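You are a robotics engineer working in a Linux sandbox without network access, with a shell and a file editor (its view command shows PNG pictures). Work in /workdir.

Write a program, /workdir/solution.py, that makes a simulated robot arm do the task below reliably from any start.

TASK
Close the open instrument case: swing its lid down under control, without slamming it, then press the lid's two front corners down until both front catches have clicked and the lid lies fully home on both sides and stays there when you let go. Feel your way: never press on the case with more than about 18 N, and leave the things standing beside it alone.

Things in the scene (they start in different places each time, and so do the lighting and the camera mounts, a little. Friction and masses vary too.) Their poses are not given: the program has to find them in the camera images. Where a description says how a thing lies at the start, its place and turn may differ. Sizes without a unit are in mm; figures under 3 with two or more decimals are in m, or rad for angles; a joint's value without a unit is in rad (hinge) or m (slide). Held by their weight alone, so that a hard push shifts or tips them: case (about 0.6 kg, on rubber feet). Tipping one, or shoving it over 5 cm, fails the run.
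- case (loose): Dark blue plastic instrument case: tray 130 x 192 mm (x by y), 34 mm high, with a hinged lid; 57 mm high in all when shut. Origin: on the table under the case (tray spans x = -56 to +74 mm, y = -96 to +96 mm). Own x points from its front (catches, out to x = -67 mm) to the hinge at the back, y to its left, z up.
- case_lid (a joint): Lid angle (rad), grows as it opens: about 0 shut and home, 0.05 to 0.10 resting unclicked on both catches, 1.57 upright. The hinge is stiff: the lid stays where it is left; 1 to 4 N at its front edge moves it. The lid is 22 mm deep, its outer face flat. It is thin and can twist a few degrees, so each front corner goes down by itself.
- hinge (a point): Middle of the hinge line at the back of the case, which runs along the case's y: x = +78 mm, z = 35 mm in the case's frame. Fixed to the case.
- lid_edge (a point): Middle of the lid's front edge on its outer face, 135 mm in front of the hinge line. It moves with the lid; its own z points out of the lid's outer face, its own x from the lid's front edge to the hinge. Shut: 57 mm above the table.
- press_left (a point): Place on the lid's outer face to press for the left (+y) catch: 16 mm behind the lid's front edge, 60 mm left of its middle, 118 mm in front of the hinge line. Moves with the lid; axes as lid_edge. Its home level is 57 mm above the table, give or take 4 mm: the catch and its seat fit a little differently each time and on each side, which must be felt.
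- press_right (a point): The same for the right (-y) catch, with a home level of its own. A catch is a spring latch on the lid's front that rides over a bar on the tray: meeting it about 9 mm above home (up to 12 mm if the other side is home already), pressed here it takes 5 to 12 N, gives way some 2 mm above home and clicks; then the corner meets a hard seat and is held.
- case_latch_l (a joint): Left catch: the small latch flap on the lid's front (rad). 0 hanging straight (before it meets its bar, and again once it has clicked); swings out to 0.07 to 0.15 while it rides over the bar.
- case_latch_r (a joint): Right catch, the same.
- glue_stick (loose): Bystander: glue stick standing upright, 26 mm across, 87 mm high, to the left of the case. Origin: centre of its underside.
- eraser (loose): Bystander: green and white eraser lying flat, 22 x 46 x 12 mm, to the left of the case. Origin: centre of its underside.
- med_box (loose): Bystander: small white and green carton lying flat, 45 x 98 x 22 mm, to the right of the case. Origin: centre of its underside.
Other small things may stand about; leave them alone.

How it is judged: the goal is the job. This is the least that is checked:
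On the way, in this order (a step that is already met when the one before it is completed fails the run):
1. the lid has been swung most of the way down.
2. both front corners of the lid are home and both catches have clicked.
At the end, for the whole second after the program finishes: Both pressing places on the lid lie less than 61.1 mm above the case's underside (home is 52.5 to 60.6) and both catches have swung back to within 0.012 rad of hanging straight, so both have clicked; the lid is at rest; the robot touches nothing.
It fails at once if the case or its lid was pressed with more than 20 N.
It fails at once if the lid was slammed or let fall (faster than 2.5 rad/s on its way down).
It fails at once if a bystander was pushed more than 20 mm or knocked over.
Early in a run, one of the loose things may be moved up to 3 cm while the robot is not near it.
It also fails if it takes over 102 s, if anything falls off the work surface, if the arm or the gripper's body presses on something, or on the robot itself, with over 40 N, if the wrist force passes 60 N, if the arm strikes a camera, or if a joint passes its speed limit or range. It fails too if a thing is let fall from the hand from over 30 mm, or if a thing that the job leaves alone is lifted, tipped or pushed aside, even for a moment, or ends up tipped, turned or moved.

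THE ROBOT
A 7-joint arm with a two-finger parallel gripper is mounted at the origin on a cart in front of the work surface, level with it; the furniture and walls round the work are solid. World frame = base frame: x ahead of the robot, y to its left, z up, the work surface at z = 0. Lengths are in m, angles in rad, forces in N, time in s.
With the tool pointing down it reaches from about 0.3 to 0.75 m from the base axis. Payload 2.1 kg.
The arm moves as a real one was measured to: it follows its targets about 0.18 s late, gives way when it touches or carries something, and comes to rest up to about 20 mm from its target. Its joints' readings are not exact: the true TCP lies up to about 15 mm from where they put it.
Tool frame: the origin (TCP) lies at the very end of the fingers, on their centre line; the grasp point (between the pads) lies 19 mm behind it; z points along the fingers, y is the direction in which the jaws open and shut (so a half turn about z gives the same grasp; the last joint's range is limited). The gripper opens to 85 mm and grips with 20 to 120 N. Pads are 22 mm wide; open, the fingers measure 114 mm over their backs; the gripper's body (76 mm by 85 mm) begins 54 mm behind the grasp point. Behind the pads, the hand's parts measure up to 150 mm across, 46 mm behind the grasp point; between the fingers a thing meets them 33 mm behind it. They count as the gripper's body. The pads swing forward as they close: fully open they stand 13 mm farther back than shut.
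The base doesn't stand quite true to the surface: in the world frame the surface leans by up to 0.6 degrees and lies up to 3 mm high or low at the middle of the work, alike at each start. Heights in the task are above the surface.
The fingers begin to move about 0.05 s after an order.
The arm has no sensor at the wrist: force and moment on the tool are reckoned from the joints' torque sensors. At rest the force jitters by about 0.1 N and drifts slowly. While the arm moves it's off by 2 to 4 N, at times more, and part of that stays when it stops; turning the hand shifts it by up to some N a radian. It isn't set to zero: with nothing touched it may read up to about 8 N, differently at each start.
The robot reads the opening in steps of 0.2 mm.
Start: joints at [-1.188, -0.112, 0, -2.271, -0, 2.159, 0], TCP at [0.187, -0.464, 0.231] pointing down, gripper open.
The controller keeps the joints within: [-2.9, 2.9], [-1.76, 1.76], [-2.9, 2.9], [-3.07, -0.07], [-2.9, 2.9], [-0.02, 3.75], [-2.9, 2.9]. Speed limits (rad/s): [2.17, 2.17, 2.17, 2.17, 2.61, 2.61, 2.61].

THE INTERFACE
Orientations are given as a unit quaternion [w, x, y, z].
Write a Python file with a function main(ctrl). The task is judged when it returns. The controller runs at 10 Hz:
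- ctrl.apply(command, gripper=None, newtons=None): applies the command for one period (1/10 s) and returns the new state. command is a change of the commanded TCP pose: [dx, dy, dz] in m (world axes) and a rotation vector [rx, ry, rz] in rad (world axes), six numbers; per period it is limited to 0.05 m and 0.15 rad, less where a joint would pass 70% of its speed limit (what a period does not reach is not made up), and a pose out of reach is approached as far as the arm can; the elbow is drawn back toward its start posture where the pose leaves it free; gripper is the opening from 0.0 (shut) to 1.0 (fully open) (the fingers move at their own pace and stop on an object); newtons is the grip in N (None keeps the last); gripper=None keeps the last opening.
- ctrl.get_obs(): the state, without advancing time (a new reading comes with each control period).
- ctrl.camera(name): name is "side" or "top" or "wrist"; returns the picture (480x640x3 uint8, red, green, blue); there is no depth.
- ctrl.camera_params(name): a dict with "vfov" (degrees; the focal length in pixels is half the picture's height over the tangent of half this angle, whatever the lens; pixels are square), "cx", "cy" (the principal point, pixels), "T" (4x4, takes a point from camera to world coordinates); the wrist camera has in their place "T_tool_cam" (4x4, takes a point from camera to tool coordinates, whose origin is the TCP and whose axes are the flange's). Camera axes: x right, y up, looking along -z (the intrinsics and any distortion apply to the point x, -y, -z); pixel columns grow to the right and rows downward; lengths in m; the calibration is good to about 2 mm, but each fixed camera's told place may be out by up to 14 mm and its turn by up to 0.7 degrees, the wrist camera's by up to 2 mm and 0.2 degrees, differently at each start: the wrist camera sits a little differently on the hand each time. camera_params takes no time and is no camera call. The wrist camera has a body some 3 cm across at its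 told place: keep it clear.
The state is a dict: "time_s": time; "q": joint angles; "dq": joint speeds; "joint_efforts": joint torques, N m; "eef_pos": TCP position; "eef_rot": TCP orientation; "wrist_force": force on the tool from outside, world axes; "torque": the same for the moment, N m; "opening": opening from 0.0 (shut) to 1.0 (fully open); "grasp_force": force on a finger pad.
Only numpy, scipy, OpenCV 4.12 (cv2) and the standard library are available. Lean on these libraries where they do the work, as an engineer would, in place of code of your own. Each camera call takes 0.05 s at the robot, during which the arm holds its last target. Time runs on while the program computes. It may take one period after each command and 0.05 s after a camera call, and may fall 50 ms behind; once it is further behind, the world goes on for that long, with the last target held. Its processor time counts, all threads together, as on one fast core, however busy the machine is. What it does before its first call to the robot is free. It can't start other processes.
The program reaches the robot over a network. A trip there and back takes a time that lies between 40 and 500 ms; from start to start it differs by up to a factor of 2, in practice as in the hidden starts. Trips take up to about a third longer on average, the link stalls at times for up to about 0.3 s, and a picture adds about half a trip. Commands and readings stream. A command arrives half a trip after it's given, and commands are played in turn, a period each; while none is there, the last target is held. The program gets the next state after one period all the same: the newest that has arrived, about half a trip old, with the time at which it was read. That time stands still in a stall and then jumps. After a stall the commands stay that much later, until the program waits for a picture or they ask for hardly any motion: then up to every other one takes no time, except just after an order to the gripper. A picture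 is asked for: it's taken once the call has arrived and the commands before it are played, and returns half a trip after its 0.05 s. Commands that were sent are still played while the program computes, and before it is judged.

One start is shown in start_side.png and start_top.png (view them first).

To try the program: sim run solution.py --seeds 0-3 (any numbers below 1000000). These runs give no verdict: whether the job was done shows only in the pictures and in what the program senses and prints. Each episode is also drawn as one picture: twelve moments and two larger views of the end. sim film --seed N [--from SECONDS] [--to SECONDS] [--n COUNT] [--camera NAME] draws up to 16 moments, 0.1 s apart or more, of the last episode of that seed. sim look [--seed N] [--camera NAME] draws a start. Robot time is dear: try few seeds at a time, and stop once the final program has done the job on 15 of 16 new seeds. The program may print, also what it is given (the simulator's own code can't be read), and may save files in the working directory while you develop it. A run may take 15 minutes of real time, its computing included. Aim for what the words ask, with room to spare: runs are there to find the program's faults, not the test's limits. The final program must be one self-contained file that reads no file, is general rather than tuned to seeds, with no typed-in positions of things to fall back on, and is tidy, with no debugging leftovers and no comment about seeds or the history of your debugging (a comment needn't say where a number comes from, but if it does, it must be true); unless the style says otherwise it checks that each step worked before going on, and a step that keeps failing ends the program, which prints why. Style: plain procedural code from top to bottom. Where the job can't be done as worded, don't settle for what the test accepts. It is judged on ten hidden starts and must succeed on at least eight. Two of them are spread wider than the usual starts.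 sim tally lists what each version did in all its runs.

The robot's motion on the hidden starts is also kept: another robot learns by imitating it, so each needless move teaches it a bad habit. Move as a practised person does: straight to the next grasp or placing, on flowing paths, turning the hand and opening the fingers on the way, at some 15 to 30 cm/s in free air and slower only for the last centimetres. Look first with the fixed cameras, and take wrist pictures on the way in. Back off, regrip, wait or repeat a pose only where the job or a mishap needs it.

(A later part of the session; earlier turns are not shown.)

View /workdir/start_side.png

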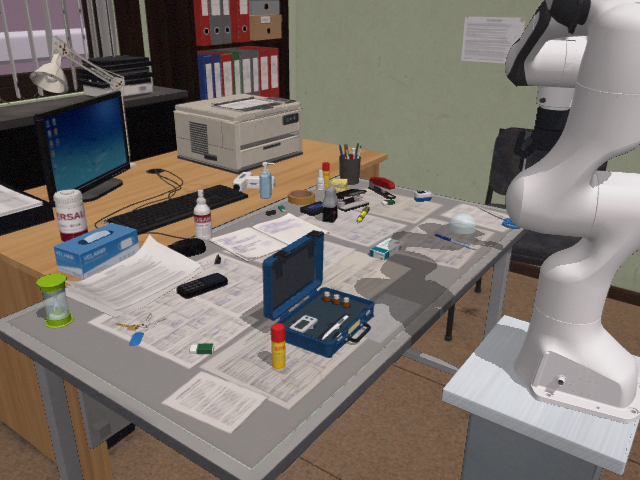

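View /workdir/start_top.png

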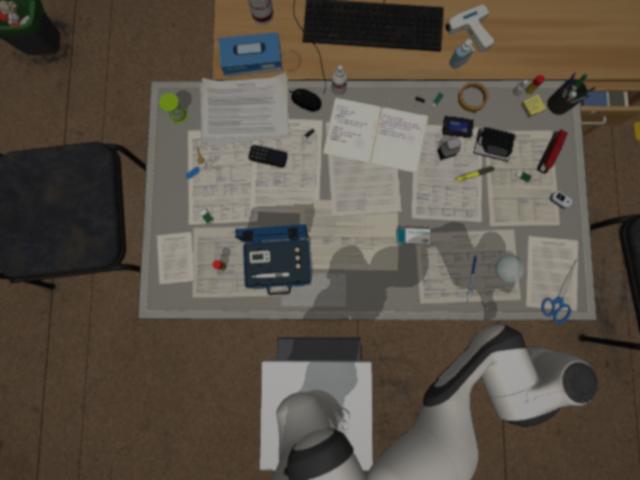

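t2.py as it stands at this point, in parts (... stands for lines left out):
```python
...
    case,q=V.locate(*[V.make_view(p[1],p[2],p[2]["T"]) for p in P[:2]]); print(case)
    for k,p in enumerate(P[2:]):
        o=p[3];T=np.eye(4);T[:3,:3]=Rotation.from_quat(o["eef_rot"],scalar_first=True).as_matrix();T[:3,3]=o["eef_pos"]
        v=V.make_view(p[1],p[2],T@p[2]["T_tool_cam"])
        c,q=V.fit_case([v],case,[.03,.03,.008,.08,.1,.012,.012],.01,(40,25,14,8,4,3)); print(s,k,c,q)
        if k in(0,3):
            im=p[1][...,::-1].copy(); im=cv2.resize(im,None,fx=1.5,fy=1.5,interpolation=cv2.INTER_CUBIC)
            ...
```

```bash
cd /workdir; cat >> vis.py <<'E'

HAND_IN_PICTURE = np.array([[305, 278], [395, 278], [410, 325], [450, 325], [640, 410], [640, 480], [60, 480], [100, 425], [275, 325], [305, 325]])

def wrist_view(image, params, obs):
    tool = np.eye(4)
    tool[:3, :3] = Rotation.from_quat(obs["eef_rot"], scalar_first=True).as_matrix()
    tool[:3, 3] = obs["eef_pos"]
    view = make_view(image, params, tool @ params["T_tool_cam"])
    view["clear"] = cv2.fillPoly(np.ones(image.shape[:2], np.float32), [HAND_IN_PICTURE], 0)
    return view

def recentre(view, case):
    likeness = np.clip(view["blue"] / 0.06, 0, 1) * np.clip((0.75 - view["red"]) / 0.25, 0, 1)
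    vote = cv2.resize((likeness - 0.4) * view["clear"], None, fx=0.25, fy=0.25, interpolation=cv2.INTER_AREA)
    best = (-np.inf, 0, 0)
    for dx in np.arange(-0.07, 0.071, 0.007):
        for dy in np.arange(-0.07, 0.071, 0.007):
            uv = (project(view, corners + [dx, dy, 0]) / 4).astype(np.int32) if (corners := case_corners(case)) is not None else None
            mask = np.zeros_like(vote)
            for part in (uv[:len(TRAY)], uv[len(TRAY):]):
                cv2.fillConvexPoly(mask, cv2.convexHull(part), 1)
            best = max(best, (float((mask * vote).sum()), dx, dy))
    return case + np.r_[best[1:], np.zeros(5)]
E
python3 - <<'E'
s=open('/workdir/vis.py').read()
s=s.replace('''uv = (project(view, corners + [dx, dy, 0]) / 4).astype(np.int32) if (corners := case_corners(case)) is not None else None''','''uv = (project(view, corners + [dx, dy, 0]) / 4).astype(np.int32)''').replace("    best = (-np.inf, 0, 0)\n","    best = (-np.inf, 0, 0)\n    corners = case_corners(case)\n")
s=s.replace('''if 5 < p[0] < 635 and 5 < p[1] < 475 and cv2''','''if 5 < p[0] < 635 and 5 < p[1] < 475 and view["clear"][int(p[1]), int(p[0])] and cv2''').replace('"image": image}','"image": image, "clear": np.ones(image.shape[:2], np.float32)}')
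open('/workdir/vis.py','w').write(s)
s=open('/workdir/t2.py').read()
s=s.replace('v=V.make_view(p[1],p[2],T@p[2]["T_tool_cam"])','t=time.process_time();v=V.wrist_view(p[1],p[2],o)').replace("[v],case,","[v],V.recentre(v,case),").replace("(40,25,14,8,4,3)); print(s,k,c,q)","(24,14,8,4,3)); print(s,k,c,q,time.process_time()-t)")
open('/workdir/t2.py','w').write(s)
E
python3 t2.py
cat > p2.py <<'E'
def rot_of(o): return Rotation.from_quat(o["eef_rot"],scalar_first=True)
from scipy.interpolate import CubicSpline
def travel(ctrl,arm,points,speeds,rot=None,grip=None,stop=None,accel=0.45):
    points=np.vstack([arm["pos"],points]); speeds=np.r_[speeds[0],speeds]
    knots=np.r_[0,np.cumsum(np.linalg.norm(np.diff(points,axis=0),axis=1))]
    s=np.linspace(0,knots[-1],200); v=np.interp(s,knots,speeds)
    v[[0,-1]]=0
    v=np.sqrt((v[None]**2+2*accel*abs(s[:,None]-s[None])).min(axis=1))
    t=np.r_[0,np.cumsum(2*np.diff(s)/(v[1:]+v[:-1]))]
    n=int(np.ceil(t[-1]*10)); ss=np.interp(np.linspace(0,t[-1],n+1),t,s)
    path=CubicSpline(knots,points,bc_type="natural")(ss)
    turn=np.zeros(3) if rot is None else (rot*arm["rot"].inv()).as_rotvec()
    for k in range(n):
        d=path[k+1]-path[k]; r=turn*(ss[k+1]-ss[k])/knots[-1]
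        o=ctrl.apply(np.r_[d,r],grip); arm["pos"]=arm["pos"]+d; arm["rot"]=Rotation.from_rotvec(r)*arm["rot"]
        if stop and stop(o): return False
    return True
def step(ctrl,arm,d):
    arm["pos"]=arm["pos"]+d; return ctrl.apply(np.r_[d,0,0,0])
def on_lid(case,angle,radius,side=0.0):
    return case_to_world(case,lid_to_case(angle,np.array([-radius,side,LID_DEPTH])))
def look(ctrl,case,spread):
    im=ctrl.camera("wrist"); v=wrist_view(im,ctrl.camera_params("wrist"),ctrl.get_obs())
    c,q=fit_case([v],recentre(v,case),spread,.01,(24,14,8,4,3)); print("look",c,q); return c
def main(ctrl):
    np.set_printoptions(precision=4,suppress=True,linewidth=200)
    vs=[]
    for c in("top","side"):
        p=ctrl.camera_params(c); vs.append(make_view(ctrl.camera(c),p,p["T"]))
    case,q=locate(*vs); print(case,q)
    o=ctrl.get_obs(); arm={"pos":o["eef_pos"].copy(),"rot":rot_of(o)}
    R=Rotation.from_euler("xyz",[np.pi,0,case[3]])
    edge=lid_to_case(case[4],np.array([-LID_LENGTH,0,LID_DEPTH]))
    h=case_to_world(case,[(edge[0]+HINGE[0])/2+0.015,0,0.25])
    travel(ctrl,arm,[h],[0.3],R,0.0)
    case=look(ctrl,case,[.03,.03,.008,.08,.1,.012,.012])
    R=Rotation.from_euler("xyz",[np.pi,0,case[3]])
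    back=np.array([np.cos(case[3]),np.sin(case[3]),0])
    pts=[on_lid(case,case[4]+0.27,0.155)+0.011*back,on_lid(case,case[4]+0.24,0.125)+0.011*back]
    angs=np.linspace(case[4]+0.05,0.12,8)
    pts+=[on_lid(case,a,r)+0.011*back for a,r in zip(angs,np.linspace(.116,.108,8))]
    travel(ctrl,arm,pts,[.18,.12,.07,.09,.1,.1,.1,.1,.08,.04],R)
    for _ in range(3): step(ctrl,arm,np.zeros(3))
    c=case.copy(); c[4]=0.12
    case=look(ctrl,c,[.03,.03,.003,.08,.05,.005,.005])
    for side in (0.06,-0.06):
        p=on_lid(case,0.1,0.115,side)
        up=np.array([0,0,1.])
        a=arm["pos"].copy(); a[2]=p[2]+0.025; b=p+0.025*up
        travel(ctrl,arm,[a*.85+b*.15,a*.15+b*.85,p+0.008*up],[.12,.15,.04])
        F=[step(ctrl,arm,np.zeros(3))["wrist_force"][2] for _ in range(8)]; f0=np.mean(F[-3:]); print("f0",f0,p)
        for k in range(90):
            o=step(ctrl,arm,-0.0006*up)
            if o["wrist_force"][2]-f0>13: break
        for _ in range(10): step(ctrl,arm,np.zeros(3))
        ctrl.camera("wrist")
        for _ in range(20): step(ctrl,arm,0.0015*up)
    travel(ctrl,arm,[on_lid(case,0,0.11)+0.05*up],[.15])
    for _ in range(3): step(ctrl,arm,np.zeros(3))
    ctrl.camera("wrist")
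E
./run.sh b 0 vis.py p2.py; python3 show.py b_0 25
```

```text
[ 0.5533 -0.0069 -0.0003 -0.2935  1.5095  0.0001 -0.0008]
0 0 [ 0.5745 -0.021   0.0146 -0.2784  1.4683 -0.0059 -0.0006] 0.7829680924224539 0.06480431199999992
0 1 [ 0.5692 -0.0437  0.0155 -0.284   1.4659 -0.0095 -0.0009] 0.7890371982754071 0.06421036700000005
0 2 [ 0.5692 -0.0412  0.0159 -0.2853  1.4665 -0.0055  0.0002] 0.7829418799310363 0.06631626599999985
0 3 [ 0.5678 -0.0408  0.0176 -0.2825  1.4739 -0.0035 -0.0054] 0.7641317005714899 0.06517528199999978
[ 0.4937  0.2085  0.0001  0.2743  1.2347  0.0008 -0.0003]
1 0 [ 0.5459  0.1939  0.0134  0.2892  1.237  -0.0041  0.0013] 0.7752476473419939 0.1055017610000002
1 1 [ 0.541   0.1838  0.0142  0.2775  1.2393 -0.0111  0.0011] 0.8242522916677167 0.10536641399999969
1 2 [ 0.5401  0.186   0.015   0.2759  1.2445 -0.0088  0.0007] 0.7281403279837052 0.1023364459999998
1 3 [ 0.5422  0.1884  0.0176  0.2779  1.215  -0.0051 -0.0003] 0.7695434301813037 0.10882046000000001
seed 0: ran (36.07 s, 0.54 s of it while the program computed)
  peaks (forces smoothed over 0.04 s; joint_speed as a share of its limit): {'wrist_N': 14.6, 'joint_speed': 0.3}
  printed:
    [ 0.5532 -0.0068 -0.0003 -0.2928  1.5093  0.0001 -0.0007] 0.8587313266001446
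    look [ 0.5724 -0.0204  0.0155 -0.2773  1.4705 -0.0047 -0.0019] 0.8121808513407871
    look [ 0.567  -0.0337  0.014  -0.2753  0.1685 -0.0047 -0.0012] 0.6154299171616552
    f0 -2.4298889636263388 [0.5504 0.0337 0.082 ]
    f0 -2.89496431239661 [ 0.5178 -0.0818  0.0826]
seed 0 drawn, picture: /workdir/pics/film_15_0.png
1 run
25 3.64 [642.1 -41.6 249.5] [569.9 -96.1 245.4] e [-72.2 -54.5  -4.1] F [-4.4  1.2 -4.7] [  0.5  -1.0 -23.7]
26 3.74 [646.7 -37.4 249.7] [589.0 -77.9 246.0] e [-57.7 -40.6  -3.7] F [-6.0  1.7 -3.5] [  0.5  -0.9 -21.5]
27 3.85 [648.6 -35.6 249.8] [607.0 -61.2 246.1] e [-41.6 -25.6  -3.7] F [-5.6 -0.0 -2.6] [  0.6  -0.8 -19.5]
   pic wrist 4.2667 [643.2 -31.9 244.7]
28 4.44 [650.9 -36.5 248.8] [645.3 -32.3 244.9] e [-5.6  4.2 -3.9] F [-5.5  0.0 -5.0] [  1.1  -0.4 -16.2]
29 4.53 [657.5 -39.0 245.8] [645.4 -32.9 245.2] e [-12.1   6.1  -0.6] F [-5.5 -0.2 -3.2] [  1.1  -0.4 -16.3]
30 4.64 [668.4 -43.1 240.7] [645.5 -33.3 245.6] e [-22.9   9.9   4.8] F [-5.9 -0.1 -3.6] [  1.1  -0.4 -16.3]
31 4.73 [682.2 -48.4 232.6] [645.8 -33.7 245.6] e [-36.5  14.7  13.0] F [-5.9  0.4 -3.4] [  1.0  -0.4 -16.4]
32 4.83 [695.0 -53.4 221.2] [647.3 -34.8 245.4] e [-47.7  18.6  24.2] F [-5.9  0.7 -3.6] [  0.9  -0.5 -16.4]
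33 4.94 [702.7 -56.4 206.4] [651.6 -36.5 244.0] e [-51.0  19.9  37.7] F [-7.0  1.8 -4.2] [  0.9  -0.5 -16.6]
34 5.01 [703.7 -57.1 188.3] [656.0 -38.2 242.3] e [-47.7  18.8  54.0] F [-6.5  0.9 -3.7] [  0.9  -0.6 -16.7]
35 5.14 [698.7 -55.6 174.6] [668.7 -43.5 235.5] e [-30.0  12.1  60.9] F [-5.8 -0.3 -3.9] [  0.8  -0.6 -16.9]
36 5.23 [690.0 -53.1 168.8] [679.3 -48.0 226.9] e [-10.7   5.2  58.1] F [-4.3  1.0 -2.8] [  0.8  -0.6 -17.2]
37 5.34 [680.8 -50.5 167.6] [688.4 -52.3 211.2] e [ 7.6 -1.8 43.6] F [-5.2  1.0 -1.5] [  0.8  -0.1 -17.5]
38 5.44 [672.9 -48.3 167.7] [692.5 -54.3 192.8] e [19.6 -6.0 25.1] F [-4.1 -1.0 -2.5] [  0.7   0.5 -17.6]
39 5.51 [665.7 -46.3 167.9] [694.0 -54.5 180.8] e [28.3 -8.2 13.0] F [-4.3 -0.2 -4.9] [  0.7   0.7 -17.7]
40 5.63 [658.2 -44.1 167.8] [693.4 -53.0 164.7] e [35.3 -8.9 -3.1] F [-4.9  0.7 -4.3] [  0.6   0.8 -17.5]
41 5.74 [650.1 -41.8 167.3] [689.6 -50.5 158.1] e [39.5 -8.7 -9.2] F [-3.9  0.7 -2.9] [  0.4   0.8 -17.3]
42 5.83 [641.4 -39.3 165.9] [684.6 -48.7 156.7] e [43.3 -9.3 -9.2] F [-4.0  1.5 -4.5] [  0.2   0.8 -17.0]
43 5.92 [632.4 -36.8 163.5] [679.2 -47.5 157.8] e [ 46.8 -10.7  -5.8] F [-4.0 -1.5 -4.0] [ -0.1   0.7 -16.8]
44 6.03 [623.4 -34.2 160.4] [671.4 -45.8 160.1] e [ 48.0 -11.6  -0.3] F [-5.2  1.6 -3.9] [ -0.3   0.6 -16.7]
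45 6.10 [614.6 -31.8 156.4] [666.3 -44.3 161.3] e [ 51.7 -12.5   4.9] F [-2.7  1.9 -5.3] [ -0.4   0.4 -16.7]
46 6.24 [606.2 -29.4 151.7] [657.6 -41.3 161.0] e [ 51.3 -11.9   9.3] F [-2.9  0.2 -2.9] [ -0.3  -0.1 -16.7]
47 6.33 [598.3 -27.2 146.2] [651.0 -39.2 160.9] e [ 52.8 -12.0  14.6] F [-1.3  0.8 -2.5] [ -0.3  -0.2 -16.7]
48 6.44 [590.8 -25.1 140.1] [641.9 -36.4 159.8] e [ 51.1 -11.3  19.7] F [-2.4  0.8 -0.9] [ -0.3  -0.3 -16.7]
49 6.53 [583.8 -23.1 133.3] [633.6 -33.8 158.1] e [ 49.8 -10.7  24.8] F [-2.8 -0.1 -0.4] [ -0.3  -0.3 -16.6]
50 6.64 [577.5 -21.4 125.8] [623.6 -30.9 154.6] e [46.1 -9.5 28.8] F [-3.5  1.3  0.1] [ -0.3  -0.3 -16.5]
51 6.74 [571.9 -19.8 118.1] [614.3 -28.5 149.6] e [42.4 -8.7 31.5] F [-5.3  1.0  0.5] [ -0.4  -0.2 -16.4]
52 6.83 [567.4 -18.6 110.6] [606.8 -26.6 144.4] e [39.4 -8.1 33.7] F [-3.2  1.1 -0.3] [ -0.4  -0.1 -16.4]
53 6.92 [563.9 -17.6 103.5] [598.3 -24.7 137.2] e [34.4 -7.0 33.7] F [-4.3  1.4 -0.1] [ -0.4   0.0 -16.3]
54 7.04 [561.4 -16.9  97.2] [589.2 -22.4 128.1] e [27.8 -5.4 30.9] F [-5.1  0.8  0.6] [ -0.5   0.2 -16.2]
55 7.13 [559.5 -16.4  91.8] [582.6 -20.5 120.7] e [23.1 -4.1 28.9] F [-5.1  1.8  0.3] [ -0.5   0.3 -16.1]
56 7.22 [558.0 -16.0  87.3] [577.2 -19.0 113.9] e [19.2 -3.0 26.6] F [-5.0  2.4 -0.6] [ -0.5   0.4 -16.0]
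57 7.34 [557.3 -15.8  85.2] [570.7 -17.0 104.7] e [13.3 -1.2 19.5] F [-5.2  1.0 -1.7] [ -0.4   0.5 -15.9]
58 7.42 [557.3 -15.8  85.2] [567.5 -16.0  99.7] e [10.1 -0.2 14.5] F [-4.3  1.5 -3.2] [ -0.4   0.4 -15.8]
59 7.53 [557.3 -15.8  85.2] [564.4 -15.5  94.6] e [7.1 0.3 9.4] F [-2.5  2.3 -1.9] [ -0.4   0.2 -15.7]
60 7.63 [557.3 -15.8  85.2] [562.0 -15.7  91.0] e [4.7 0.1 5.8] F [-3.6  2.2 -2.8] [ -0.4   0.1 -15.7]
   pic wrist 8.0583 [558.8 -16.6  86.9]
61 8.26 [557.3 -15.5  87.6] [558.8 -16.6  86.9] e [ 1.5 -1.1 -0.7] F [-2.7  1.6 -1.8] [ -0.5   0.1 -15.9]
62 8.35 [557.2 -14.5  94.3] [558.8 -16.6  86.9] e [ 1.6 -2.1 -7.5] F [-3.0  1.4 -1.5] [ -0.5   0.1 -15.9]
63 8.45 [556.6 -10.8 104.1] [558.8 -16.6  86.9] e [  2.2  -5.7 -17.2] F [-2.9  1.7 -1.5] [ -0.5   0.1 -15.9]
64 8.56 [555.3  -1.6 111.1] [558.8 -16.5  86.9] e [  3.5 -15.0 -24.2] F [-2.9  1.7 -1.6] [ -0.5   0.1 -15.9]
65 8.65 [553.4  12.6 112.7] [558.8 -16.5  86.8] e [  5.4 -29.0 -25.8] F [-3.1  0.9 -1.9] [ -0.5   0.1 -16.0]
66 8.70 [551.5  25.9 107.4] [558.9 -16.4  87.0] e [  7.4 -42.2 -20.4] F [-3.8  0.8 -2.5] [ -0.5   0.1 -16.0]
67 8.81 [550.7  31.3  98.6] [559.7 -15.4  89.0] e [  9.0 -46.7  -9.6] F [-4.9  0.2 -4.2] [ -0.4  -0.1 -16.0]
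68 8.94 [550.5  33.2  92.2] [560.8  -8.9  96.3] e [ 10.4 -42.0   4.1] F [-6.8 -1.4 -3.8] [ -0.3  -0.4 -15.6]
69 9.04 [550.4  33.7  90.0] [561.1   1.6 102.3] e [ 10.7 -32.1  12.2] F [-5.2 -0.7 -3.8] [ -0.2  -0.5 -15.0]
70 9.14 [550.4  33.7  90.0] [560.3  15.1 104.0] e [ 10.0 -18.6  13.9] F [-4.0  0.4 -2.7] [ -0.2  -0.6 -14.7]
71 9.26 [550.4  33.7  90.0] [554.9  27.8 100.1] e [ 4.6 -5.9 10.1] F [-5.2  0.9 -1.6] [ -0.3  -0.1 -14.5]
72 9.36 [550.4  33.7  90.0] [550.7  32.7  95.5] e [ 0.3 -1.0  5.5] F [-3.3  2.0 -4.3] [ -0.4   0.3 -14.4]
73 9.45 [550.4  33.7  90.0] [549.0  33.4  92.0] e [-1.4 -0.3  2.0] F [-6.0  0.2 -3.5] [ -0.4   0.4 -14.5]
74 9.54 [550.4  33.7  90.0] [548.8  32.8  90.3] e [-1.6 -0.9  0.3] F [-4.6  0.1 -3.3] [ -0.4   0.5 -14.5]
75 9.66 [550.4  33.7  90.0] [549.0  32.3  90.1] e [-1.4 -1.4  0.1] F [-5.5 -0.3 -2.5] [ -0.4   0.4 -14.6]
76 9.76 [550.4  33.7  90.0] [549.0  32.1  90.1] e [-1.4 -1.6  0.1] F [-5.3 -0.6 -2.5] [ -0.4   0.4 -14.6]
77 9.82 [550.4  33.7  90.0] [549.0  32.1  90.1] e [-1.3 -1.6  0.1] F [-5.1 -0.6 -2.3] [ -0.4   0.4 -14.6]
78 9.96 [550.4  33.7  89.4] [549.0  32.1  90.0] e [-1.4 -1.6  0.6] F [-5.2 -1.0 -1.7] [ -0.5   0.4 -14.6]
79 10.02 [550.4  33.7  88.8] [549.0  32.1  90.0] e [-1.4 -1.6  1.2] F [-5.8 -1.0 -1.8] [ -0.5   0.4 -14.6]
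80 10.15 [550.4  33.7  88.2] [549.0  32.1  90.0] e [-1.4 -1.6  1.8] F [-5.1 -0.3 -1.6] [ -0.5   0.4 -14.7]
81 10.24 [550.4  33.7  87.6] [549.0  32.1  89.9] e [-1.4 -1.6  2.3] F [-5.1 -0.5 -1.6] [ -0.5   0.4 -14.7]
82 10.34 [550.4  33.7  87.0] [549.0  32.1  89.9] e [-1.4 -1.6  2.9] F [-5.2 -0.6 -1.7] [ -0.5   0.4 -14.7]
83 10.44 [550.4  33.7  86.4] [549.0  32.2  89.9] e [-1.4 -1.5  3.5] F [-5.3 -0.2 -1.6] [ -0.5   0.4 -14.8]
84 10.55 [550.4  33.7  85.8] [549.0  32.2  89.9] e [-1.3 -1.5  4.1] F [-5.3  0.0 -1.7] [ -0.5   0.4 -14.8]
85 10.63 [550.4  33.7  85.2] [549.0  32.2  89.8] e [-1.4 -1.5  4.6] F [-5.2 -0.2 -1.4] [ -0.5   0.4 -14.8]
86 10.76 [550.4  33.7  84.6] [549.0  32.2  89.6] e [-1.4 -1.5  5.0] F [-5.8  0.0 -0.9] [ -0.5   0.4 -14.8]
87 10.86 [550.4  33.7  84.0] [548.9  32.3  89.1] e [-1.5 -1.4  5.1] F [-5.8  0.8 -0.4] [ -0.5   0.4 -14.9]
88 10.94 [550.4  33.7  83.4] [548.8  32.3  88.6] e [-1.6 -1.4  5.2] F [-5.8  0.9 -1.8] [ -0.5   0.4 -14.9]
89 11.05 [550.4  33.7  82.8] [548.7  32.3  87.9] e [-1.7 -1.4  5.1] F [-5.4  0.8 -2.1] [ -0.5   0.4 -14.9]
90 11.15 [550.4  33.7  82.2] [548.7  32.3  87.3] e [-1.7 -1.4  5.1] F [-6.3  0.5 -2.7] [ -0.5   0.4 -14.9]
91 11.25 [550.4  33.7  81.6] [548.6  32.2  86.6] e [-1.8 -1.5  5.0] F [-6.7  0.3 -2.9] [ -0.5   0.5 -14.9]
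92 11.36 [550.4  33.7  81.0] [548.5  32.2  85.9] e [-1.8 -1.5  4.9] F [-7.4  0.8 -3.2] [ -0.5   0.5 -15.0]
93 11.45 [550.4  33.7  80.4] [548.5  32.2  85.4] e [-1.9 -1.5  5.0] F [-6.6  0.8 -2.9] [ -0.6   0.5 -15.0]
94 11.56 [550.4  33.7  79.8] [548.5  32.1  84.7] e [-1.9 -1.6  4.9] F [-6.3  1.3 -2.4] [ -0.6   0.5 -15.0]
95 11.64 [550.4  33.7  79.2] [548.4  32.1  84.2] e [-2.0 -1.6  5.0] F [-6.6  1.2 -1.8] [ -0.6   0.5 -15.0]
96 11.72 [550.4  33.7  78.6] [548.4  32.1  83.7] e [-2.0 -1.6  5.1] F [-5.3  1.1 -2.0] [ -0.6   0.5 -15.0]
97 11.85 [550.4  33.7  78.0] [548.3  32.1  82.9] e [-2.1 -1.6  4.9] F [-5.2  0.7 -2.5] [ -0.6   0.5 -15.1]
98 11.95 [550.4  33.7  77.4] [548.3  32.1  82.3] e [-2.1 -1.6  4.9] F [-3.9  1.0 -2.5] [ -0.6   0.5 -15.1]
99 12.06 [550.4  33.7  76.8] [548.3  32.0  81.6] e [-2.1 -1.7  4.8] F [-4.8  0.8 -2.9] [ -0.6   0.5 -15.1]
100 12.16 [550.4  33.7  76.2] [548.2  32.0  81.0] e [-2.2 -1.7  4.8] F [-5.0  1.0 -2.3] [ -0.6   0.5 -15.1]
101 12.20 [550.4  33.7  75.6] [548.2  32.0  80.8] e [-2.2 -1.7  5.1] F [-5.0  1.0 -2.6] [ -0.6   0.5 -15.1]
102 12.34 [550.4  33.7  75.0] [548.2  32.0  79.9] e [-2.2 -1.7  4.9] F [-6.3  1.8 -1.7] [ -0.6   0.5 -15.1]
103 12.45 [550.4  33.7  74.4] [548.2  32.0  79.2] e [-2.2 -1.7  4.8] F [-6.2  1.4 -2.1] [ -0.6   0.5 -15.1]
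104 12.56 [550.4  33.7  73.8] [548.1  32.0  78.6] e [-2.2 -1.7  4.8] F [-5.5  1.5 -2.0] [ -0.6   0.5 -15.2]
105 12.65 [550.4  33.7  73.2] [548.1  32.0  78.0] e [-2.3 -1.7  4.8] F [-5.3  1.6 -1.4] [ -0.6   0.5 -15.2]
106 12.72 [550.4  33.7  72.6] [548.1  32.0  77.8] e [-2.3 -1.7  5.1] F [-5.6  1.6 -0.9] [ -0.6   0.5 -15.2]
107 12.81 [550.4  33.7  72.0] [548.1  32.0  77.8] e [-2.3 -1.7  5.7] F [-5.1  2.0 -1.0] [ -0.6   0.5 -15.2]
108 12.96 [550.4  33.7  71.4] [548.0  32.0  77.6] e [-2.3 -1.7  6.2] F [-5.3  1.1 -0.4] [ -0.6   0.5 -15.2]
109 13.03 [550.4  33.7  70.8] [548.0  32.1  77.6] e [-2.4 -1.6  6.7] F [-5.3  1.1 -0.1] [ -0.6   0.5 -15.2]
110 13.15 [550.4  33.7  70.2] [548.0  32.1  77.4] e [-2.4 -1.6  7.2] F [-5.2  1.0  0.4] [ -0.6   0.5 -15.2]
111 13.24 [550.4  33.7  69.6] [548.0  32.1  77.4] e [-2.4 -1.6  7.7] F [-5.7  0.8  0.3] [ -0.6   0.5 -15.2]
112 13.36 [550.4  33.7  69.0] [548.0  32.1  77.3] e [-2.4 -1.6  8.2] F [-6.5  0.5  1.1] [ -0.6   0.5 -15.2]
113 13.43 [550.4  33.7  68.4] [548.0  32.1  77.2] e [-2.4 -1.6  8.8] F [-6.4  0.7  0.4] [ -0.6   0.5 -15.2]
114 13.55 [550.4  33.7  67.8] [548.0  32.2  77.0] e [-2.4 -1.5  9.2] F [-7.3  0.9  1.8] [ -0.6   0.4 -15.2]
115 13.66 [550.4  33.7  67.2] [548.0  32.1  77.0] e [-2.4 -1.6  9.8] F [-7.1  0.5  1.8] [ -0.6   0.4 -15.3]
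116 13.73 [550.4  33.7  66.6] [547.9  32.2  76.8] e [-2.5 -1.5 10.2] F [-6.5  0.8  2.4] [ -0.6   0.4 -15.3]
117 13.85 [550.4  33.7  66.0] [547.9  32.2  76.7] e [-2.5 -1.5 10.7] F [-6.8  0.8  2.8] [ -0.6   0.4 -15.3]
118 13.96 [550.4  33.7  65.4] [547.9  32.2  76.7] e [-2.5 -1.5 11.3] F [-7.5  0.9  3.3] [ -0.6   0.4 -15.3]
119 14.03 [550.4  33.7  64.8] [547.9  32.2  76.7] e [-2.5 -1.5 11.9] F [-6.9  1.3  1.6] [ -0.6   0.4 -15.3]
120 14.14 [550.4  33.7  64.2] [547.8  32.3  76.1] e [-2.6 -1.4 11.9] F [-7.2  1.5  2.7] [ -0.6   0.4 -15.3]
121 14.26 [550.4  33.7  63.6] [547.8  32.4  75.6] e [-2.6 -1.3 12.0] F [-8.2  1.3  4.5] [ -0.6   0.4 -15.3]
122 14.36 [550.4  33.7  63.0] [547.8  32.4  75.6] e [-2.6 -1.3 12.6] F [-8.3  1.1  4.5] [ -0.6   0.4 -15.3]
123 14.43 [550.4  33.7  62.4] [547.8  32.4  75.6] e [-2.6 -1.3 13.2] F [-8.1  0.6  4.4] [ -0.6   0.4 -15.3]
124 14.53 [550.4  33.7  61.8] [547.8  32.4  75.6] e [-2.6 -1.3 13.8] F [-8.1  0.8  5.1] [ -0.6   0.4 -15.3]
125 14.65 [550.4  33.7  61.2] [547.7  32.5  74.9] e [-2.7 -1.2 13.7] F [-7.2  0.9  2.2] [ -0.6   0.4 -15.3]
126 14.76 [550.4  33.7  60.6] [547.5  32.6  73.9] e [-2.8 -1.1 13.3] F [-7.8  0.9  3.4] [ -0.6   0.4 -15.3]
127 14.85 [550.4  33.7  60.0] [547.4  32.7  73.2] e [-3.0 -1.0 13.2] F [-7.0  0.6  2.5] [ -0.6   0.4 -15.3]
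128 14.93 [550.4  33.7  59.4] [547.3  32.7  72.7] e [-3.1 -1.0 13.3] F [-6.5  0.5  2.1] [ -0.6   0.4 -15.3]
129 15.05 [550.4  33.7  58.8] [547.3  32.7  72.4] e [-3.1 -1.0 13.6] F [-8.0  0.7  5.3] [ -0.6   0.4 -15.3]
130 15.15 [550.4  33.7  58.2] [547.3  32.7  72.4] e [-3.1 -1.0 14.2] F [-8.7  0.6  5.3] [ -0.6   0.4 -15.3]
131 15.26 [550.4  33.7  57.6] [547.3  32.7  72.4] e [-3.1 -1.0 14.8] F [-8.5  0.5  5.5] [ -0.6   0.4 -15.3]
132 15.35 [550.4  33.7  57.0] [547.3  32.8  72.4] e [-3.1 -0.9 15.4] F [-8.2  0.3  4.6] [ -0.6   0.4 -15.3]
133 15.46 [550.4  33.7  56.4] [547.1  32.8  71.3] e [-3.3 -0.9 14.9] F [-8.6  0.7  3.6] [ -0.5   0.4 -15.4]
134 15.56 [550.4  33.7  55.8] [546.9  32.9  70.1] e [-3.5 -0.8 14.3] F [-7.1 -0.3  0.4] [ -0.5   0.4 -15.4]
135 15.66 [550.4  33.7  55.2] [547.0  32.9  67.4] e [-3.4 -0.8 12.2] F [-9.1  1.1 11.5] [ -0.5   0.4 -15.4]
136 15.74 [550.4  33.7  55.2] [546.9  32.8  67.7] e [-3.5 -0.9 12.5] F [-8.3  1.9  8.1] [ -0.5   0.4 -15.4]
137 15.83 [550.4  33.7  55.2] [546.9  32.8  67.7] e [-3.5 -0.9 12.5] F [-9.0  1.9  7.9] [ -0.5   0.4 -15.4]
138 15.93 [550.4  33.7  55.2] [546.9  32.8  67.7] e [-3.5 -0.9 12.5] F [-9.2  2.2  7.6] [ -0.5   0.4 -15.4]
139 16.06 [550.4  33.7  55.2] [546.9  32.8  67.7] e [-3.5 -0.9 12.5] F [-9.0  2.1  7.7] [ -0.5   0.4 -15.4]
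140 16.15 [550.4  33.7  55.2] [546.9  32.8  67.7] e [-3.5 -0.9 12.5] F [-9.2  2.1  7.8] [ -0.5   0.4 -15.4]
141 16.23 [550.4  33.7  55.2] [546.9  32.8  67.7] e [-3.4 -0.9 12.5] F [-9.1  2.3  7.9] [ -0.5   0.4 -15.4]
142 16.36 [550.4  33.7  55.2] [547.0  32.8  67.7] e [-3.4 -0.9 12.5] F [-9.2  2.3  8.0] [ -0.5   0.4 -15.4]
143 16.40 [550.4  33.7  55.2] [546.9  32.8  67.7] e [-3.5 -0.9 12.5] F [-9.5  2.1  7.9] [ -0.5   0.4 -15.4]
144 16.55 [550.4  33.7  55.2] [546.9  32.8  67.7] e [-3.5 -0.9 12.5] F [-9.2  2.4  8.0] [ -0.5   0.4 -15.4]
145 16.66 [550.4  33.7  55.2] [546.9  32.8  67.7] e [-3.5 -0.9 12.5] F [-9.2  2.2  8.0] [ -0.5   0.4 -15.4]
   pic wrist 17.075 [546.9  32.8  67.7]
146 17.19 [550.4  33.7  56.7] [546.9  32.9  67.7] e [-3.4 -0.8 11.0] F [-9.1  2.1  8.1] [ -0.5   0.4 -15.4]
147 17.29 [550.4  33.7  58.2] [546.9  32.8  67.7] e [-3.5 -0.9  9.5] F [-9.1  1.8  7.9] [ -0.5   0.4 -15.4]
148 17.38 [550.4  33.7  59.7] [546.9  32.8  67.7] e [-3.5 -0.9  8.0] F [-9.0  2.0  8.0] [ -0.5   0.4 -15.4]
149 17.49 [550.4  33.7  61.2] [546.9  32.8  67.7] e [-3.5 -0.9  6.5] F [-9.2  1.9  7.9] [ -0.5   0.4 -15.4]
< truncated lines 149-173 >
...8 [527.6 -47.1 116.3] [550.1  14.6  98.9] e [ 22.6  61.6 -17.5] F [-4.8  0.8 -3.0] [ -0.7  -0.6 -16.3]
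175 20.06 [523.9 -60.2 110.4] [549.7   6.3 105.7] e [25.8 66.4 -4.7] F [-4.0  2.1 -3.9] [ -0.7  -0.6 -16.3]
176 20.19 [521.0 -70.4 102.7] [547.3 -10.6 112.8] e [26.3 59.8 10.2] F [-4.4  1.0 -3.2] [ -0.7  -0.7 -16.4]
177 20.29 [519.2 -76.6  96.4] [543.6 -25.1 114.3] e [24.4 51.6 17.9] F [-4.7  1.2 -2.9] [ -0.8  -0.7 -16.4]
178 20.38 [518.1 -80.4  92.1] [538.6 -38.5 113.0] e [20.5 41.9 20.9] F [-3.8  0.2 -3.5] [ -0.9  -0.4 -16.4]
179 20.47 [517.8 -81.8  90.6] [533.3 -50.3 110.2] e [15.6 31.5 19.7] F [-2.8  0.9 -3.1] [ -0.9   0.1 -16.5]
180 20.53 [517.8 -81.8  90.6] [529.1 -59.0 107.4] e [11.4 22.8 16.8] F [-4.4  0.0 -2.7] [ -1.0   0.4 -16.5]
181 20.69 [517.8 -81.8  90.6] [521.2 -74.8 100.1] e [3.4 7.0 9.6] F [-5.1  0.4 -3.3] [ -0.9   0.5 -16.5]
182 20.78 [517.8 -81.8  90.6] [518.2 -79.7  96.2] e [0.4 2.1 5.6] F [-5.9  1.0 -3.4] [ -0.9   0.5 -16.5]
183 20.88 [517.8 -81.8  90.6] [516.4 -82.2  92.7] e [-1.4 -0.4  2.1] F [-6.2  0.3 -3.6] [ -0.9   0.5 -16.5]
184 20.99 [517.8 -81.8  90.6] [515.8 -82.7  90.7] e [-1.9 -0.9  0.1] F [-5.2  0.9 -3.1] [ -0.9   0.5 -16.5]
185 21.03 [517.8 -81.8  90.6] [515.8 -82.7  90.4] e [-1.9 -0.9 -0.1] F [-4.9  1.1 -3.4] [ -0.9   0.5 -16.5]
186 21.19 [517.8 -81.8  90.6] [515.9 -82.7  90.4] e [-1.8 -0.9 -0.2] F [-5.1  0.8 -2.7] [ -0.9   0.5 -16.5]
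187 21.27 [517.8 -81.8  90.6] [515.9 -82.7  90.4] e [-1.8 -0.9 -0.2] F [-5.2  1.0 -2.6] [ -0.9   0.5 -16.5]
188 21.37 [517.8 -81.8  90.0] [515.9 -82.7  90.4] e [-1.8 -0.9  0.4] F [-5.4  1.2 -2.6] [ -0.9   0.5 -16.5]
189 21.48 [517.8 -81.8  89.4] [515.9 -82.8  90.4] e [-1.8 -1.0  1.0] F [-5.4  1.4 -2.8] [ -0.9   0.5 -16.5]
190 21.57 [517.8 -81.8  88.8] [515.9 -82.9  90.4] e [-1.8 -1.1  1.6] F [-4.9  1.4 -3.3] [ -0.9   0.5 -16.5]
191 21.69 [517.8 -81.8  88.2] [515.9 -83.0  90.4] e [-1.9 -1.2  2.2] F [-5.1  1.4 -3.4] [ -0.9   0.5 -16.5]
192 21.79 [517.8 -81.8  87.6] [515.9 -83.0  90.4] e [-1.8 -1.2  2.8] F [-4.7  1.9 -3.5] [ -0.9   0.5 -16.5]
193 21.89 [517.8 -81.8  87.0] [516.0 -82.9  90.4] e [-1.7 -1.1  3.4] F [-4.9  1.4 -3.4] [ -0.8   0.5 -16.5]
194 21.99 [517.8 -81.8  86.4] [516.1 -82.8  90.2] e [-1.6 -1.1  3.8] F [-5.1  1.5 -3.1] [ -0.8   0.5 -16.5]
195 22.08 [517.8 -81.8  85.8] [516.2 -82.8  89.8] e [-1.6 -1.0  4.1] F [-5.1  1.5 -2.8] [ -0.8   0.5 -16.5]
196 22.15 [517.8 -81.8  85.2] [516.2 -82.8  89.4] e [-1.6 -1.0  4.3] F [-5.1  1.3 -3.3] [ -0.8   0.5 -16.5]
197 22.15 [517.8 -81.8  84.6] [516.2 -82.8  89.4] e [-1.6 -1.0  4.9] F [-5.1  1.3 -3.3] [ -0.8   0.5 -16.5]
198 22.39 [517.8 -81.8  84.0] [516.2 -82.7  87.8] e [-1.6 -0.9  3.8] F [-4.9  1.5 -3.1] [ -0.8   0.5 -16.5]
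199 22.49 [517.8 -81.8  83.4] [516.2 -82.7  87.2] e [-1.5 -0.9  3.8] F [-4.7  1.4 -3.3] [ -0.8   0.5 -16.5]
200 22.57 [517.8 -81.8  82.8] [516.2 -82.7  86.8] e [-1.5 -0.9  4.0] F [-4.3  0.6 -3.1] [ -0.8   0.5 -16.5]
201 22.68 [517.8 -81.8  82.2] [516.3 -82.6  86.3] e [-1.5 -0.9  4.1] F [-4.7  0.6 -3.7] [ -0.7   0.5 -16.5]
202 22.77 [517.8 -81.8  81.6] [516.3 -82.6  85.9] e [-1.5 -0.8  4.4] F [-4.2  0.7 -3.7] [ -0.7   0.5 -16.5]
203 22.89 [517.8 -81.8  81.0] [516.3 -82.5  85.3] e [-1.5 -0.7  4.3] F [-4.3  1.9 -2.8] [ -0.7   0.5 -16.5]
204 22.96 [517.8 -81.8  80.4] [516.3 -82.5  84.9] e [-1.5 -0.8  4.5] F [-4.6  0.9 -3.0] [ -0.7   0.5 -16.5]
205 23.09 [517.8 -81.8  79.8] [516.3 -82.5  84.0] e [-1.5 -0.7  4.3] F [-4.4 -0.9 -2.4] [ -0.7   0.5 -16.5]
206 23.18 [517.8 -81.8  79.2] [516.3 -82.5  83.5] e [-1.5 -0.7  4.3] F [-5.4  0.2 -3.5] [ -0.7   0.5 -16.5]
207 23.28 [517.8 -81.8  78.6] [516.3 -82.4  82.9] e [-1.5 -0.7  4.3] F [-5.8  0.5 -3.2] [ -0.7   0.5 -16.5]
208 23.39 [517.8 -81.8  78.0] [516.3 -82.4  82.2] e [-1.5 -0.6  4.2] F [-5.6  0.6 -3.3] [ -0.7   0.5 -16.5]
209 23.48 [517.8 -81.8  77.4] [516.3 -82.4  81.7] e [-1.4 -0.6  4.3] F [-5.1  1.3 -2.6] [ -0.7   0.5 -16.5]
210 23.58 [517.8 -81.8  76.8] [516.3 -82.4  81.1] e [-1.4 -0.6  4.3] F [-4.6 -0.1 -3.1] [ -0.7   0.5 -16.5]
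211 23.67 [517.8 -81.8  76.2] [516.4 -82.3  80.6] e [-1.4 -0.6  4.4] F [-5.4 -0.7 -2.9] [ -0.6   0.5 -16.5]
212 23.79 [517.8 -81.8  75.6] [516.3 -82.3  79.8] e [-1.4 -0.5  4.2] F [-5.3 -0.3 -2.9] [ -0.6   0.5 -16.5]
213 23.88 [517.8 -81.8  75.0] [516.4 -82.3  79.3] e [-1.4 -0.5  4.3] F [-5.2 -0.3 -2.7] [ -0.6   0.5 -16.5]
214 23.98 [517.8 -81.8  74.4] [516.4 -82.3  78.7] e [-1.4 -0.5  4.3] F [-5.2  0.4 -4.2] [ -0.6   0.5 -16.5]
215 24.06 [517.8 -81.8  73.8] [516.4 -82.3  78.2] e [-1.4 -0.5  4.4] F [-4.6 -0.1 -4.9] [ -0.6   0.5 -16.5]
216 24.06 [517.8 -81.8  73.2] [516.4 -82.3  78.2] e [-1.4 -0.5  5.0] F [-4.6 -0.1 -4.9] [ -0.6   0.5 -16.5]
217 24.06 [517.8 -81.8  72.6] [516.4 -82.3  78.2] e [-1.4 -0.5  5.6] F [-4.6 -0.1 -4.9] [ -0.6   0.5 -16.5]
218 24.35 [517.8 -81.8  72.0] [516.4 -82.2  76.5] e [-1.4 -0.4  4.5] F [-3.4 -0.8 -3.2] [ -0.6   0.5 -16.5]
219 24.48 [517.8 -81.8  71.4] [516.4 -82.2  75.7] e [-1.4 -0.4  4.3] F [-5.1 -0.3 -3.1] [ -0.6   0.5 -16.5]
220 24.57 [517.8 -81.8  70.8] [516.4 -82.2  75.3] e [-1.4 -0.4  4.5] F [-5.1  1.0 -2.5] [ -0.6   0.5 -16.5]
221 24.68 [517.8 -81.8  70.2] [516.4 -82.2  74.8] e [-1.3 -0.4  4.6] F [-5.7  1.1 -2.2] [ -0.6   0.5 -16.5]
222 24.76 [517.8 -81.8  69.6] [516.4 -82.2  74.3] e [-1.3 -0.4  4.7] F [-6.7  1.5 -2.6] [ -0.6   0.5 -16.5]
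223 24.83 [517.8 -81.8  69.0] [516.4 -82.1  73.9] e [-1.3 -0.4  4.9] F [-6.0  1.2 -2.6] [ -0.6   0.5 -16.5]
224 24.98 [517.8 -81.8  68.4] [516.5 -82.2  73.1] e [-1.3 -0.4  4.8] F [-6.1  0.7 -1.3] [ -0.6   0.5 -16.6]
225 25.07 [517.8 -81.8  67.8] [516.4 -82.2  73.1] e [-1.3 -0.4  5.4] F [-6.2  0.7 -1.4] [ -0.6   0.5 -16.6]
226 25.15 [517.8 -81.8  67.2] [516.4 -82.2  73.2] e [-1.3 -0.4  6.0] F [-6.1  0.7 -1.8] [ -0.6   0.5 -16.6]
227 25.27 [517.8 -81.8  66.6] [516.5 -82.2  73.1] e [-1.3 -0.4  6.5] F [-6.3  0.4 -1.6] [ -0.6   0.5 -16.6]
228 25.38 [517.8 -81.8  66.0] [516.4 -82.2  72.9] e [-1.3 -0.4  7.0] F [-5.9  0.3 -0.9] [ -0.5   0.5 -16.6]
229 25.49 [517.8 -81.8  65.4] [516.4 -82.2  72.9] e [-1.3 -0.4  7.5] F [-5.8  0.7 -0.3] [ -0.5   0.5 -16.6]
230 25.58 [517.8 -81.8  64.8] [516.4 -82.2  72.9] e [-1.3 -0.4  8.1] F [-5.8  0.5 -0.1] [ -0.5   0.5 -16.6]
231 25.69 [517.8 -81.8  64.2] [516.4 -82.2  72.6] e [-1.4 -0.4  8.5] F [-6.1  0.1  1.1] [ -0.5   0.5 -16.6]
232 25.78 [517.8 -81.8  63.6] [516.4 -82.2  72.6] e [-1.4 -0.4  9.0] F [-6.3  0.6  2.2] [ -0.5   0.4 -16.6]
233 25.78 [517.8 -81.8  63.0] [516.4 -82.2  72.6] e [-1.4 -0.4  9.6] F [-6.3  0.6  2.2] [ -0.5   0.4 -16.6]
234 25.98 [517.8 -81.8  62.4] [516.4 -82.2  72.5] e [-1.4 -0.4 10.2] F [-6.5  0.5  3.1] [ -0.5   0.4 -16.6]
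235 26.09 [517.8 -81.8  61.8] [516.4 -82.2  72.5] e [-1.4 -0.4 10.7] F [-6.6  0.3  3.5] [ -0.5   0.4 -16.6]
236 26.17 [517.8 -81.8  61.2] [516.3 -82.2  72.1] e [-1.4 -0.4 10.9] F [-6.8 -0.5  3.0] [ -0.5   0.4 -16.6]
237 26.28 [517.8 -81.8  60.6] [516.2 -82.2  71.5] e [-1.6 -0.5 10.9] F [-6.3  0.6 -0.9] [ -0.5   0.4 -16.6]
238 26.39 [517.8 -81.8  60.0] [516.2 -82.3  71.1] e [-1.6 -0.5 11.1] F [-7.9  0.0  3.0] [ -0.5   0.4 -16.6]
239 26.49 [517.8 -81.8  59.4] [516.2 -82.3  71.1] e [-1.6 -0.5 11.7] F [-8.0 -0.4  3.0] [ -0.5   0.4 -16.6]
240 26.58 [517.8 -81.8  58.8] [516.2 -82.3  71.1] e [-1.6 -0.5 12.3] F [-8.3 -0.5  2.8] [ -0.5   0.4 -16.6]
241 26.69 [517.8 -81.8  58.2] [516.2 -82.3  71.1] e [-1.6 -0.5 12.9] F [-8.3 -0.5  3.1] [ -0.5   0.4 -16.6]
242 26.79 [517.8 -81.8  57.6] [516.2 -82.3  71.0] e [-1.6 -0.5 13.4] F [-7.4 -0.4  0.5] [ -0.5   0.4 -16.6]
243 26.89 [517.8 -81.8  57.0] [516.1 -82.4  69.9] e [-1.7 -0.6 13.0] F [-8.1 -0.3  1.4] [ -0.5   0.3 -16.6]
244 26.92 [517.8 -81.8  56.4] [515.9 -82.4  69.6] e [-1.8 -0.6 13.2] F [-7.4 -0.8  2.1] [ -0.5   0.4 -16.6]
245 26.92 [517.8 -81.8  55.8] [515.9 -82.4  69.6] e [-1.8 -0.6 13.8] F [-7.4 -0.8  2.1] [ -0.5   0.4 -16.6]
246 27.18 [517.8 -81.8  55.2] [515.8 -82.5  67.8] e [-2.0 -0.7 12.6] F [-6.8  0.7  4.1] [ -0.5   0.4 -16.6]
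247 27.26 [517.8 -81.8  54.6] [515.8 -82.5  67.8] e [-2.0 -0.7 13.2] F [-6.7  1.1  3.9] [ -0.5   0.4 -16.6]
248 27.38 [517.8 -81.8  54.0] [515.8 -82.5  67.8] e [-2.0 -0.7 13.8] F [-6.7  0.7  3.9] [ -0.5   0.4 -16.6]
249 27.49 [517.8 -81.8  53.4] [515.8 -82.5  67.8] e [-2.0 -0.7 14.4] F [-6.5  1.0  4.2] [ -0.5   0.4 -16.6]
250 27.59 [517.8 -81.8  52.8] [515.8 -82.5  67.8] e [-2.0 -0.7 15.0] F [-6.8  1.0  4.6] [ -0.5   0.4 -16.6]
251 27.68 [517.8 -81.8  52.2] [515.8 -82.5  67.7] e [-2.0 -0.7 15.6] F [-7.1  1.0  4.6] [ -0.5   0.4 -16.6]
252 27.78 [517.8 -81.8  51.6] [515.7 -82.5  66.7] e [-2.1 -0.7 15.1] F [-7.7  0.2  4.1] [ -0.4   0.3 -16.6]
253 27.88 [517.8 -81.8  51.0] [515.6 -82.5  65.5] e [-2.2 -0.8 14.6] F [-7.7  1.0  3.5] [ -0.4   0.3 -16.6]
254 27.98 [517.8 -81.8  50.4] [515.5 -82.7  64.7] e [-2.2 -0.9 14.3] F [-9.7  0.4  6.2] [ -0.4   0.3 -16.7]
255 28.09 [517.8 -81.8  49.8] [515.5 -82.7  64.7] e [-2.2 -0.9 14.9] F [-9.4  0.5  6.1] [ -0.4   0.3 -16.7]
256 28.19 [517.8 -81.8  49.2] [515.5 -82.6  64.7] e [-2.2 -0.8 15.5] F [-9.8  0.5  6.2] [ -0.4   0.3 -16.7]
257 28.27 [517.8 -81.8  48.6] [515.5 -82.6  64.7] e [-2.2 -0.9 16.1] F [-9.6  0.5  6.1] [ -0.4   0.3 -16.7]
258 28.37 [517.8 -81.8  48.0] [515.5 -82.6  64.7] e [-2.2 -0.8 16.7] F [-9.6  0.5  6.3] [ -0.4   0.3 -16.7]
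259 28.42 [517.8 -81.8  47.4] [515.5 -82.6  64.7] e [-2.2 -0.8 17.3] F [-9.7  0.7  6.6] [ -0.4   0.3 -16.7]
260 28.42 [517.8 -81.8  46.8] [515.5 -82.6  64.7] e [-2.2 -0.8 17.9] F [-9.7  0.7  6.6] [ -0.4   0.3 -16.7]
261 28.65 [517.8 -81.8  46.2] [515.3 -82.7  62.0] e [-2.4 -0.9 15.9] F [-3.4  1.8 -0.3] [ -0.4   0.3 -16.7]
262 28.77 [517.8 -81.8  45.6] [515.6 -82.7  61.0] e [-2.2 -0.9 15.4] F [-10.8   1.8  10.1] [ -0.4   0.2 -16.7]
263 28.87 [517.8 -81.8  45.0] [515.5 -82.8  60.9] e [-2.3 -1.0 16.0] F [-10.9   2.8   9.7] [ -0.4   0.2 -16.7]
264 28.98 [517.8 -81.8  44.4] [515.5 -82.8  60.9] e [-2.2 -1.0 16.6] F [-10.8   2.3   9.6] [ -0.4   0.2 -16.7]
265 29.07 [517.8 -81.8  43.8] [515.5 -82.8  61.0] e [-2.2 -1.0 17.2] F [-10.5   2.2   9.7] [ -0.4   0.2 -16.7]
266 29.19 [517.8 -81.8  43.2] [515.5 -82.8  60.9] e [-2.3 -1.0 17.8] F [-10.8   2.1   9.8] [ -0.4   0.2 -16.7]
267 29.26 [517.8 -81.8  42.6] [515.5 -82.7  60.9] e [-2.3 -1.0 18.4] F [-10.7   2.4   9.7] [ -0.4   0.2 -16.7]
268 29.35 [517.8 -81.8  42.0] [515.5 -82.8  60.9] e [-2.3 -1.0 18.9] F [-10.3   2.2  10.2] [ -0.4   0.2 -16.7]
269 29.43 [517.8 -81.8  42.0] [515.5 -82.7  60.9] e [-2.3 -1.0 18.9] F [-10.4   2.0   9.9] [ -0.4   0.2 -16.7]
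270 29.57 [517.8 -81.8  42.0] [515.4 -82.8  60.9] e [-2.3 -1.0 18.9] F [-10.3   2.1   9.8] [ -0.4   0.2 -16.7]
271 29.69 [517.8 -81.8  42.0] [515.4 -82.8  60.9] e [-2.3 -1.0 18.9] F [-10.0   2.0   9.8] [ -0.4   0.2 -16.7]
272 29.78 [517.8 -81.8  42.0] [515.4 -82.8  60.9] e [-2.3 -1.0 18.9] F [-10.0   2.2   9.9] [ -0.4   0.2 -16.7]
273 29.87 [517.8 -81.8  42.0] [515.4 -82.7  60.9] e [-2.3 -1.0 18.9] F [-10.0   2.2  10.0] [ -0.4   0.3 -16.7]
274 29.98 [517.8 -81.8  42.0] [515.4 -82.7  60.9] e [-2.3 -1.0 18.9] F [-9.7  2.3 10.3] [ -0.4   0.2 -16.7]
275 30.07 [517.8 -81.8  42.0] [515.4 -82.8  60.9] e [-2.4 -1.0 18.9] F [-9.9  2.2 10.2] [ -0.4   0.2 -16.7]
276 30.15 [517.8 -81.8  42.0] [515.4 -82.7  60.9] e [-2.3 -0.9 18.9] F [-10.1   2.0  10.3] [ -0.4   0.2 -16.7]
277 30.15 [517.8 -81.8  42.0] [515.4 -82.7  60.9] e [-2.3 -0.9 18.9] F [-10.1   2.0  10.3] [ -0.4   0.2 -16.7]
278 30.39 [517.8 -81.8  42.0] [515.4 -82.7  60.9] e [-2.4 -1.0 18.9] F [-9.9  2.1 10.1] [ -0.4   0.2 -16.7]
   pic wrist 30.7833 [515.4 -82.7  60.9]
279 30.92 [517.8 -81.8  43.5] [515.4 -82.8  60.9] e [-2.4 -1.0 17.4] F [-9.8  2.1 10.4] [ -0.4   0.3 -16.7]
280 31.00 [517.8 -81.8  45.0] [515.4 -82.8  60.9] e [-2.3 -1.0 15.9] F [-9.9  2.0 10.5] [ -0.4   0.2 -16.7]
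281 31.08 [517.8 -81.8  46.5] [515.4 -82.8  60.9] e [-2.4 -1.0 14.4] F [-9.8  2.1 10.3] [ -0.4   0.2 -16.7]
282 31.20 [517.8 -81.8  48.0] [515.4 -82.7  60.9] e [-2.3 -1.0 12.9] F [-9.7  2.2 10.4] [ -0.4   0.2 -16.7]
283 31.32 [517.8 -81.8  49.5] [515.4 -82.7  60.9] e [-2.3 -1.0 11.4] F [-9.8  2.1 10.3] [ -0.4   0.2 -16.7]
284 31.42 [517.8 -81.8  51.0] [515.4 -82.8  60.9] e [-2.3 -1.0  9.9] F [-9.5  2.1 10.4] [ -0.4   0.2 -16.7]
285 31.51 [517.8 -81.8  52.5] [515.4 -82.7  60.9] e [-2.3 -1.0  8.4] F [-9.7  2.3 10.4] [ -0.4   0.2 -16.7]
286 31.62 [517.8 -81.8  54.0] [515.5 -82.7  60.9] e [-2.3 -0.9  6.9] F [-9.8  1.8 10.1] [ -0.4   0.2 -16.7]
287 31.72 [517.8 -81.8  55.5] [515.5 -82.8  61.0] e [-2.3 -1.0  5.5] F [-9.7  2.1  9.4] [ -0.4   0.2 -16.7]
288 31.81 [517.8 -81.8  57.0] [515.5 -82.7  61.0] e [-2.3 -1.0  4.0] F [-10.2   2.1   9.2] [ -0.4   0.2 -16.7]
289 31.82 [517.8 -81.8  58.5] [515.5 -82.7  61.0] e [-2.3 -1.0  2.6] F [-9.9  2.0  9.0] [ -0.4   0.2 -16.7]
290 32.01 [517.8 -81.8  60.0] [515.6 -82.7  61.2] e [-2.2 -0.9  1.2] F [-9.9  2.0  7.5] [ -0.4   0.2 -16.7]
291 32.08 [517.8 -81.8  61.5] [515.6 -82.7  61.2] e [-2.2 -0.9 -0.3] F [-9.7  2.0  7.2] [ -0.4   0.2 -16.7]
292 32.20 [517.8 -81.8  63.0] [515.6 -82.7  61.2] e [-2.2 -0.9 -1.8] F [-9.7  2.0  7.3] [ -0.4   0.2 -16.7]
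293 32.33 [517.8 -81.8  64.5] [515.6 -82.7  61.3] e [-2.1 -0.9 -3.2] F [-10.0   2.0   6.5] [ -0.4   0.2 -16.7]
294 32.42 [517.8 -81.8  66.0] [515.7 -82.7  61.3] e [-2.1 -0.9 -4.7] F [-9.7  2.2  5.6] [ -0.4   0.2 -16.7]
295 32.47 [517.8 -81.8  67.5] [515.7 -82.7  61.4] e [-2.1 -0.9 -6.1] F [-10.1   2.0   5.2] [ -0.4   0.2 -16.7]
296 32.58 [517.8 -81.8  69.0] [515.7 -82.7  61.4] e [-2.1 -0.9 -7.5] F [-9.7  1.9  4.2] [ -0.4   0.2 -16.7]
297 32.71 [517.8 -81.8  70.5] [515.7 -82.6  61.5] e [-2.0 -0.9 -8.9] F [-9.5  1.6  3.1] [ -0.4   0.2 -16.7]
298 32.83 [517.8 -81.8  72.0] [515.7 -82.7  61.7] e [ -2.1  -0.9 -10.3] F [-9.6  1.2  2.6] [ -0.4   0.2 -16.7]
299 32.89 [518.2 -80.3  73.2] [515.7 -82.7  61.8] e [ -2.5  -2.4 -11.5] F [-9.8  1.2  2.2] [ -0.4   0.2 -16.7]
300 32.98 [519.7 -75.9  77.0] [515.7 -82.6  61.9] e [ -4.0  -6.8 -15.2] F [-9.4  1.0  1.5] [ -0.4   0.2 -16.7]
301 33.12 [522.1 -68.5  83.4] [515.8 -82.6  62.1] e [ -6.2 -14.1 -21.3] F [-6.4  1.2 -0.8] [ -0.4   0.2 -16.7]
302 33.21 [525.3 -58.5  92.0] [516.0 -82.4  62.3] e [ -9.3 -23.9 -29.6] F [-5.2  1.0 -2.1] [ -0.4   0.1 -16.6]
303 33.29 [528.7 -48.0 100.9] [516.2 -82.1  62.7] e [-12.5 -34.0 -38.3] F [-5.1  1.2 -2.8] [ -0.4   0.1 -16.6]
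304 33.42 [531.9 -38.0 109.5] [516.9 -81.2  63.7] e [-15.0 -43.2 -45.8] F [-4.8  0.4 -3.1] [ -0.3   0.0 -16.5]
305 33.52 [534.3 -30.6 115.9] [518.1 -79.4  65.5] e [-16.2 -48.8 -50.4] F [-5.9  0.6 -4.8] [ -0.2  -0.2 -16.3]
306 33.62 [535.7 -26.2 119.7] [520.2 -75.1  69.4] e [-15.5 -48.9 -50.3] F [-5.3  0.9 -4.9] [ -0.1  -0.3 -15.9]
307 33.73 [536.2 -24.7 120.9] [522.8 -68.4  75.7] e [-13.4 -43.7 -45.2] F [-6.4  0.7 -3.3] [  0.0  -0.3 -15.3]
308 33.83 [536.2 -24.7 120.9] [526.3 -59.0  84.5] e [ -9.9 -34.3 -36.5] F [-4.5 -0.7 -3.8] [  0.1  -0.3 -15.1]
309 33.92 [536.2 -24.7 120.9] [530.1 -47.8  94.2] e [ -6.2 -23.1 -26.8] F [-5.2 -0.5 -4.2] [  0.2  -0.4 -14.9]
310 34.00 [536.2 -24.7 120.9] [532.6 -39.7 101.0] e [ -3.7 -15.0 -19.9] F [-4.0  0.3 -3.3] [  0.2  -0.4 -14.9]
```

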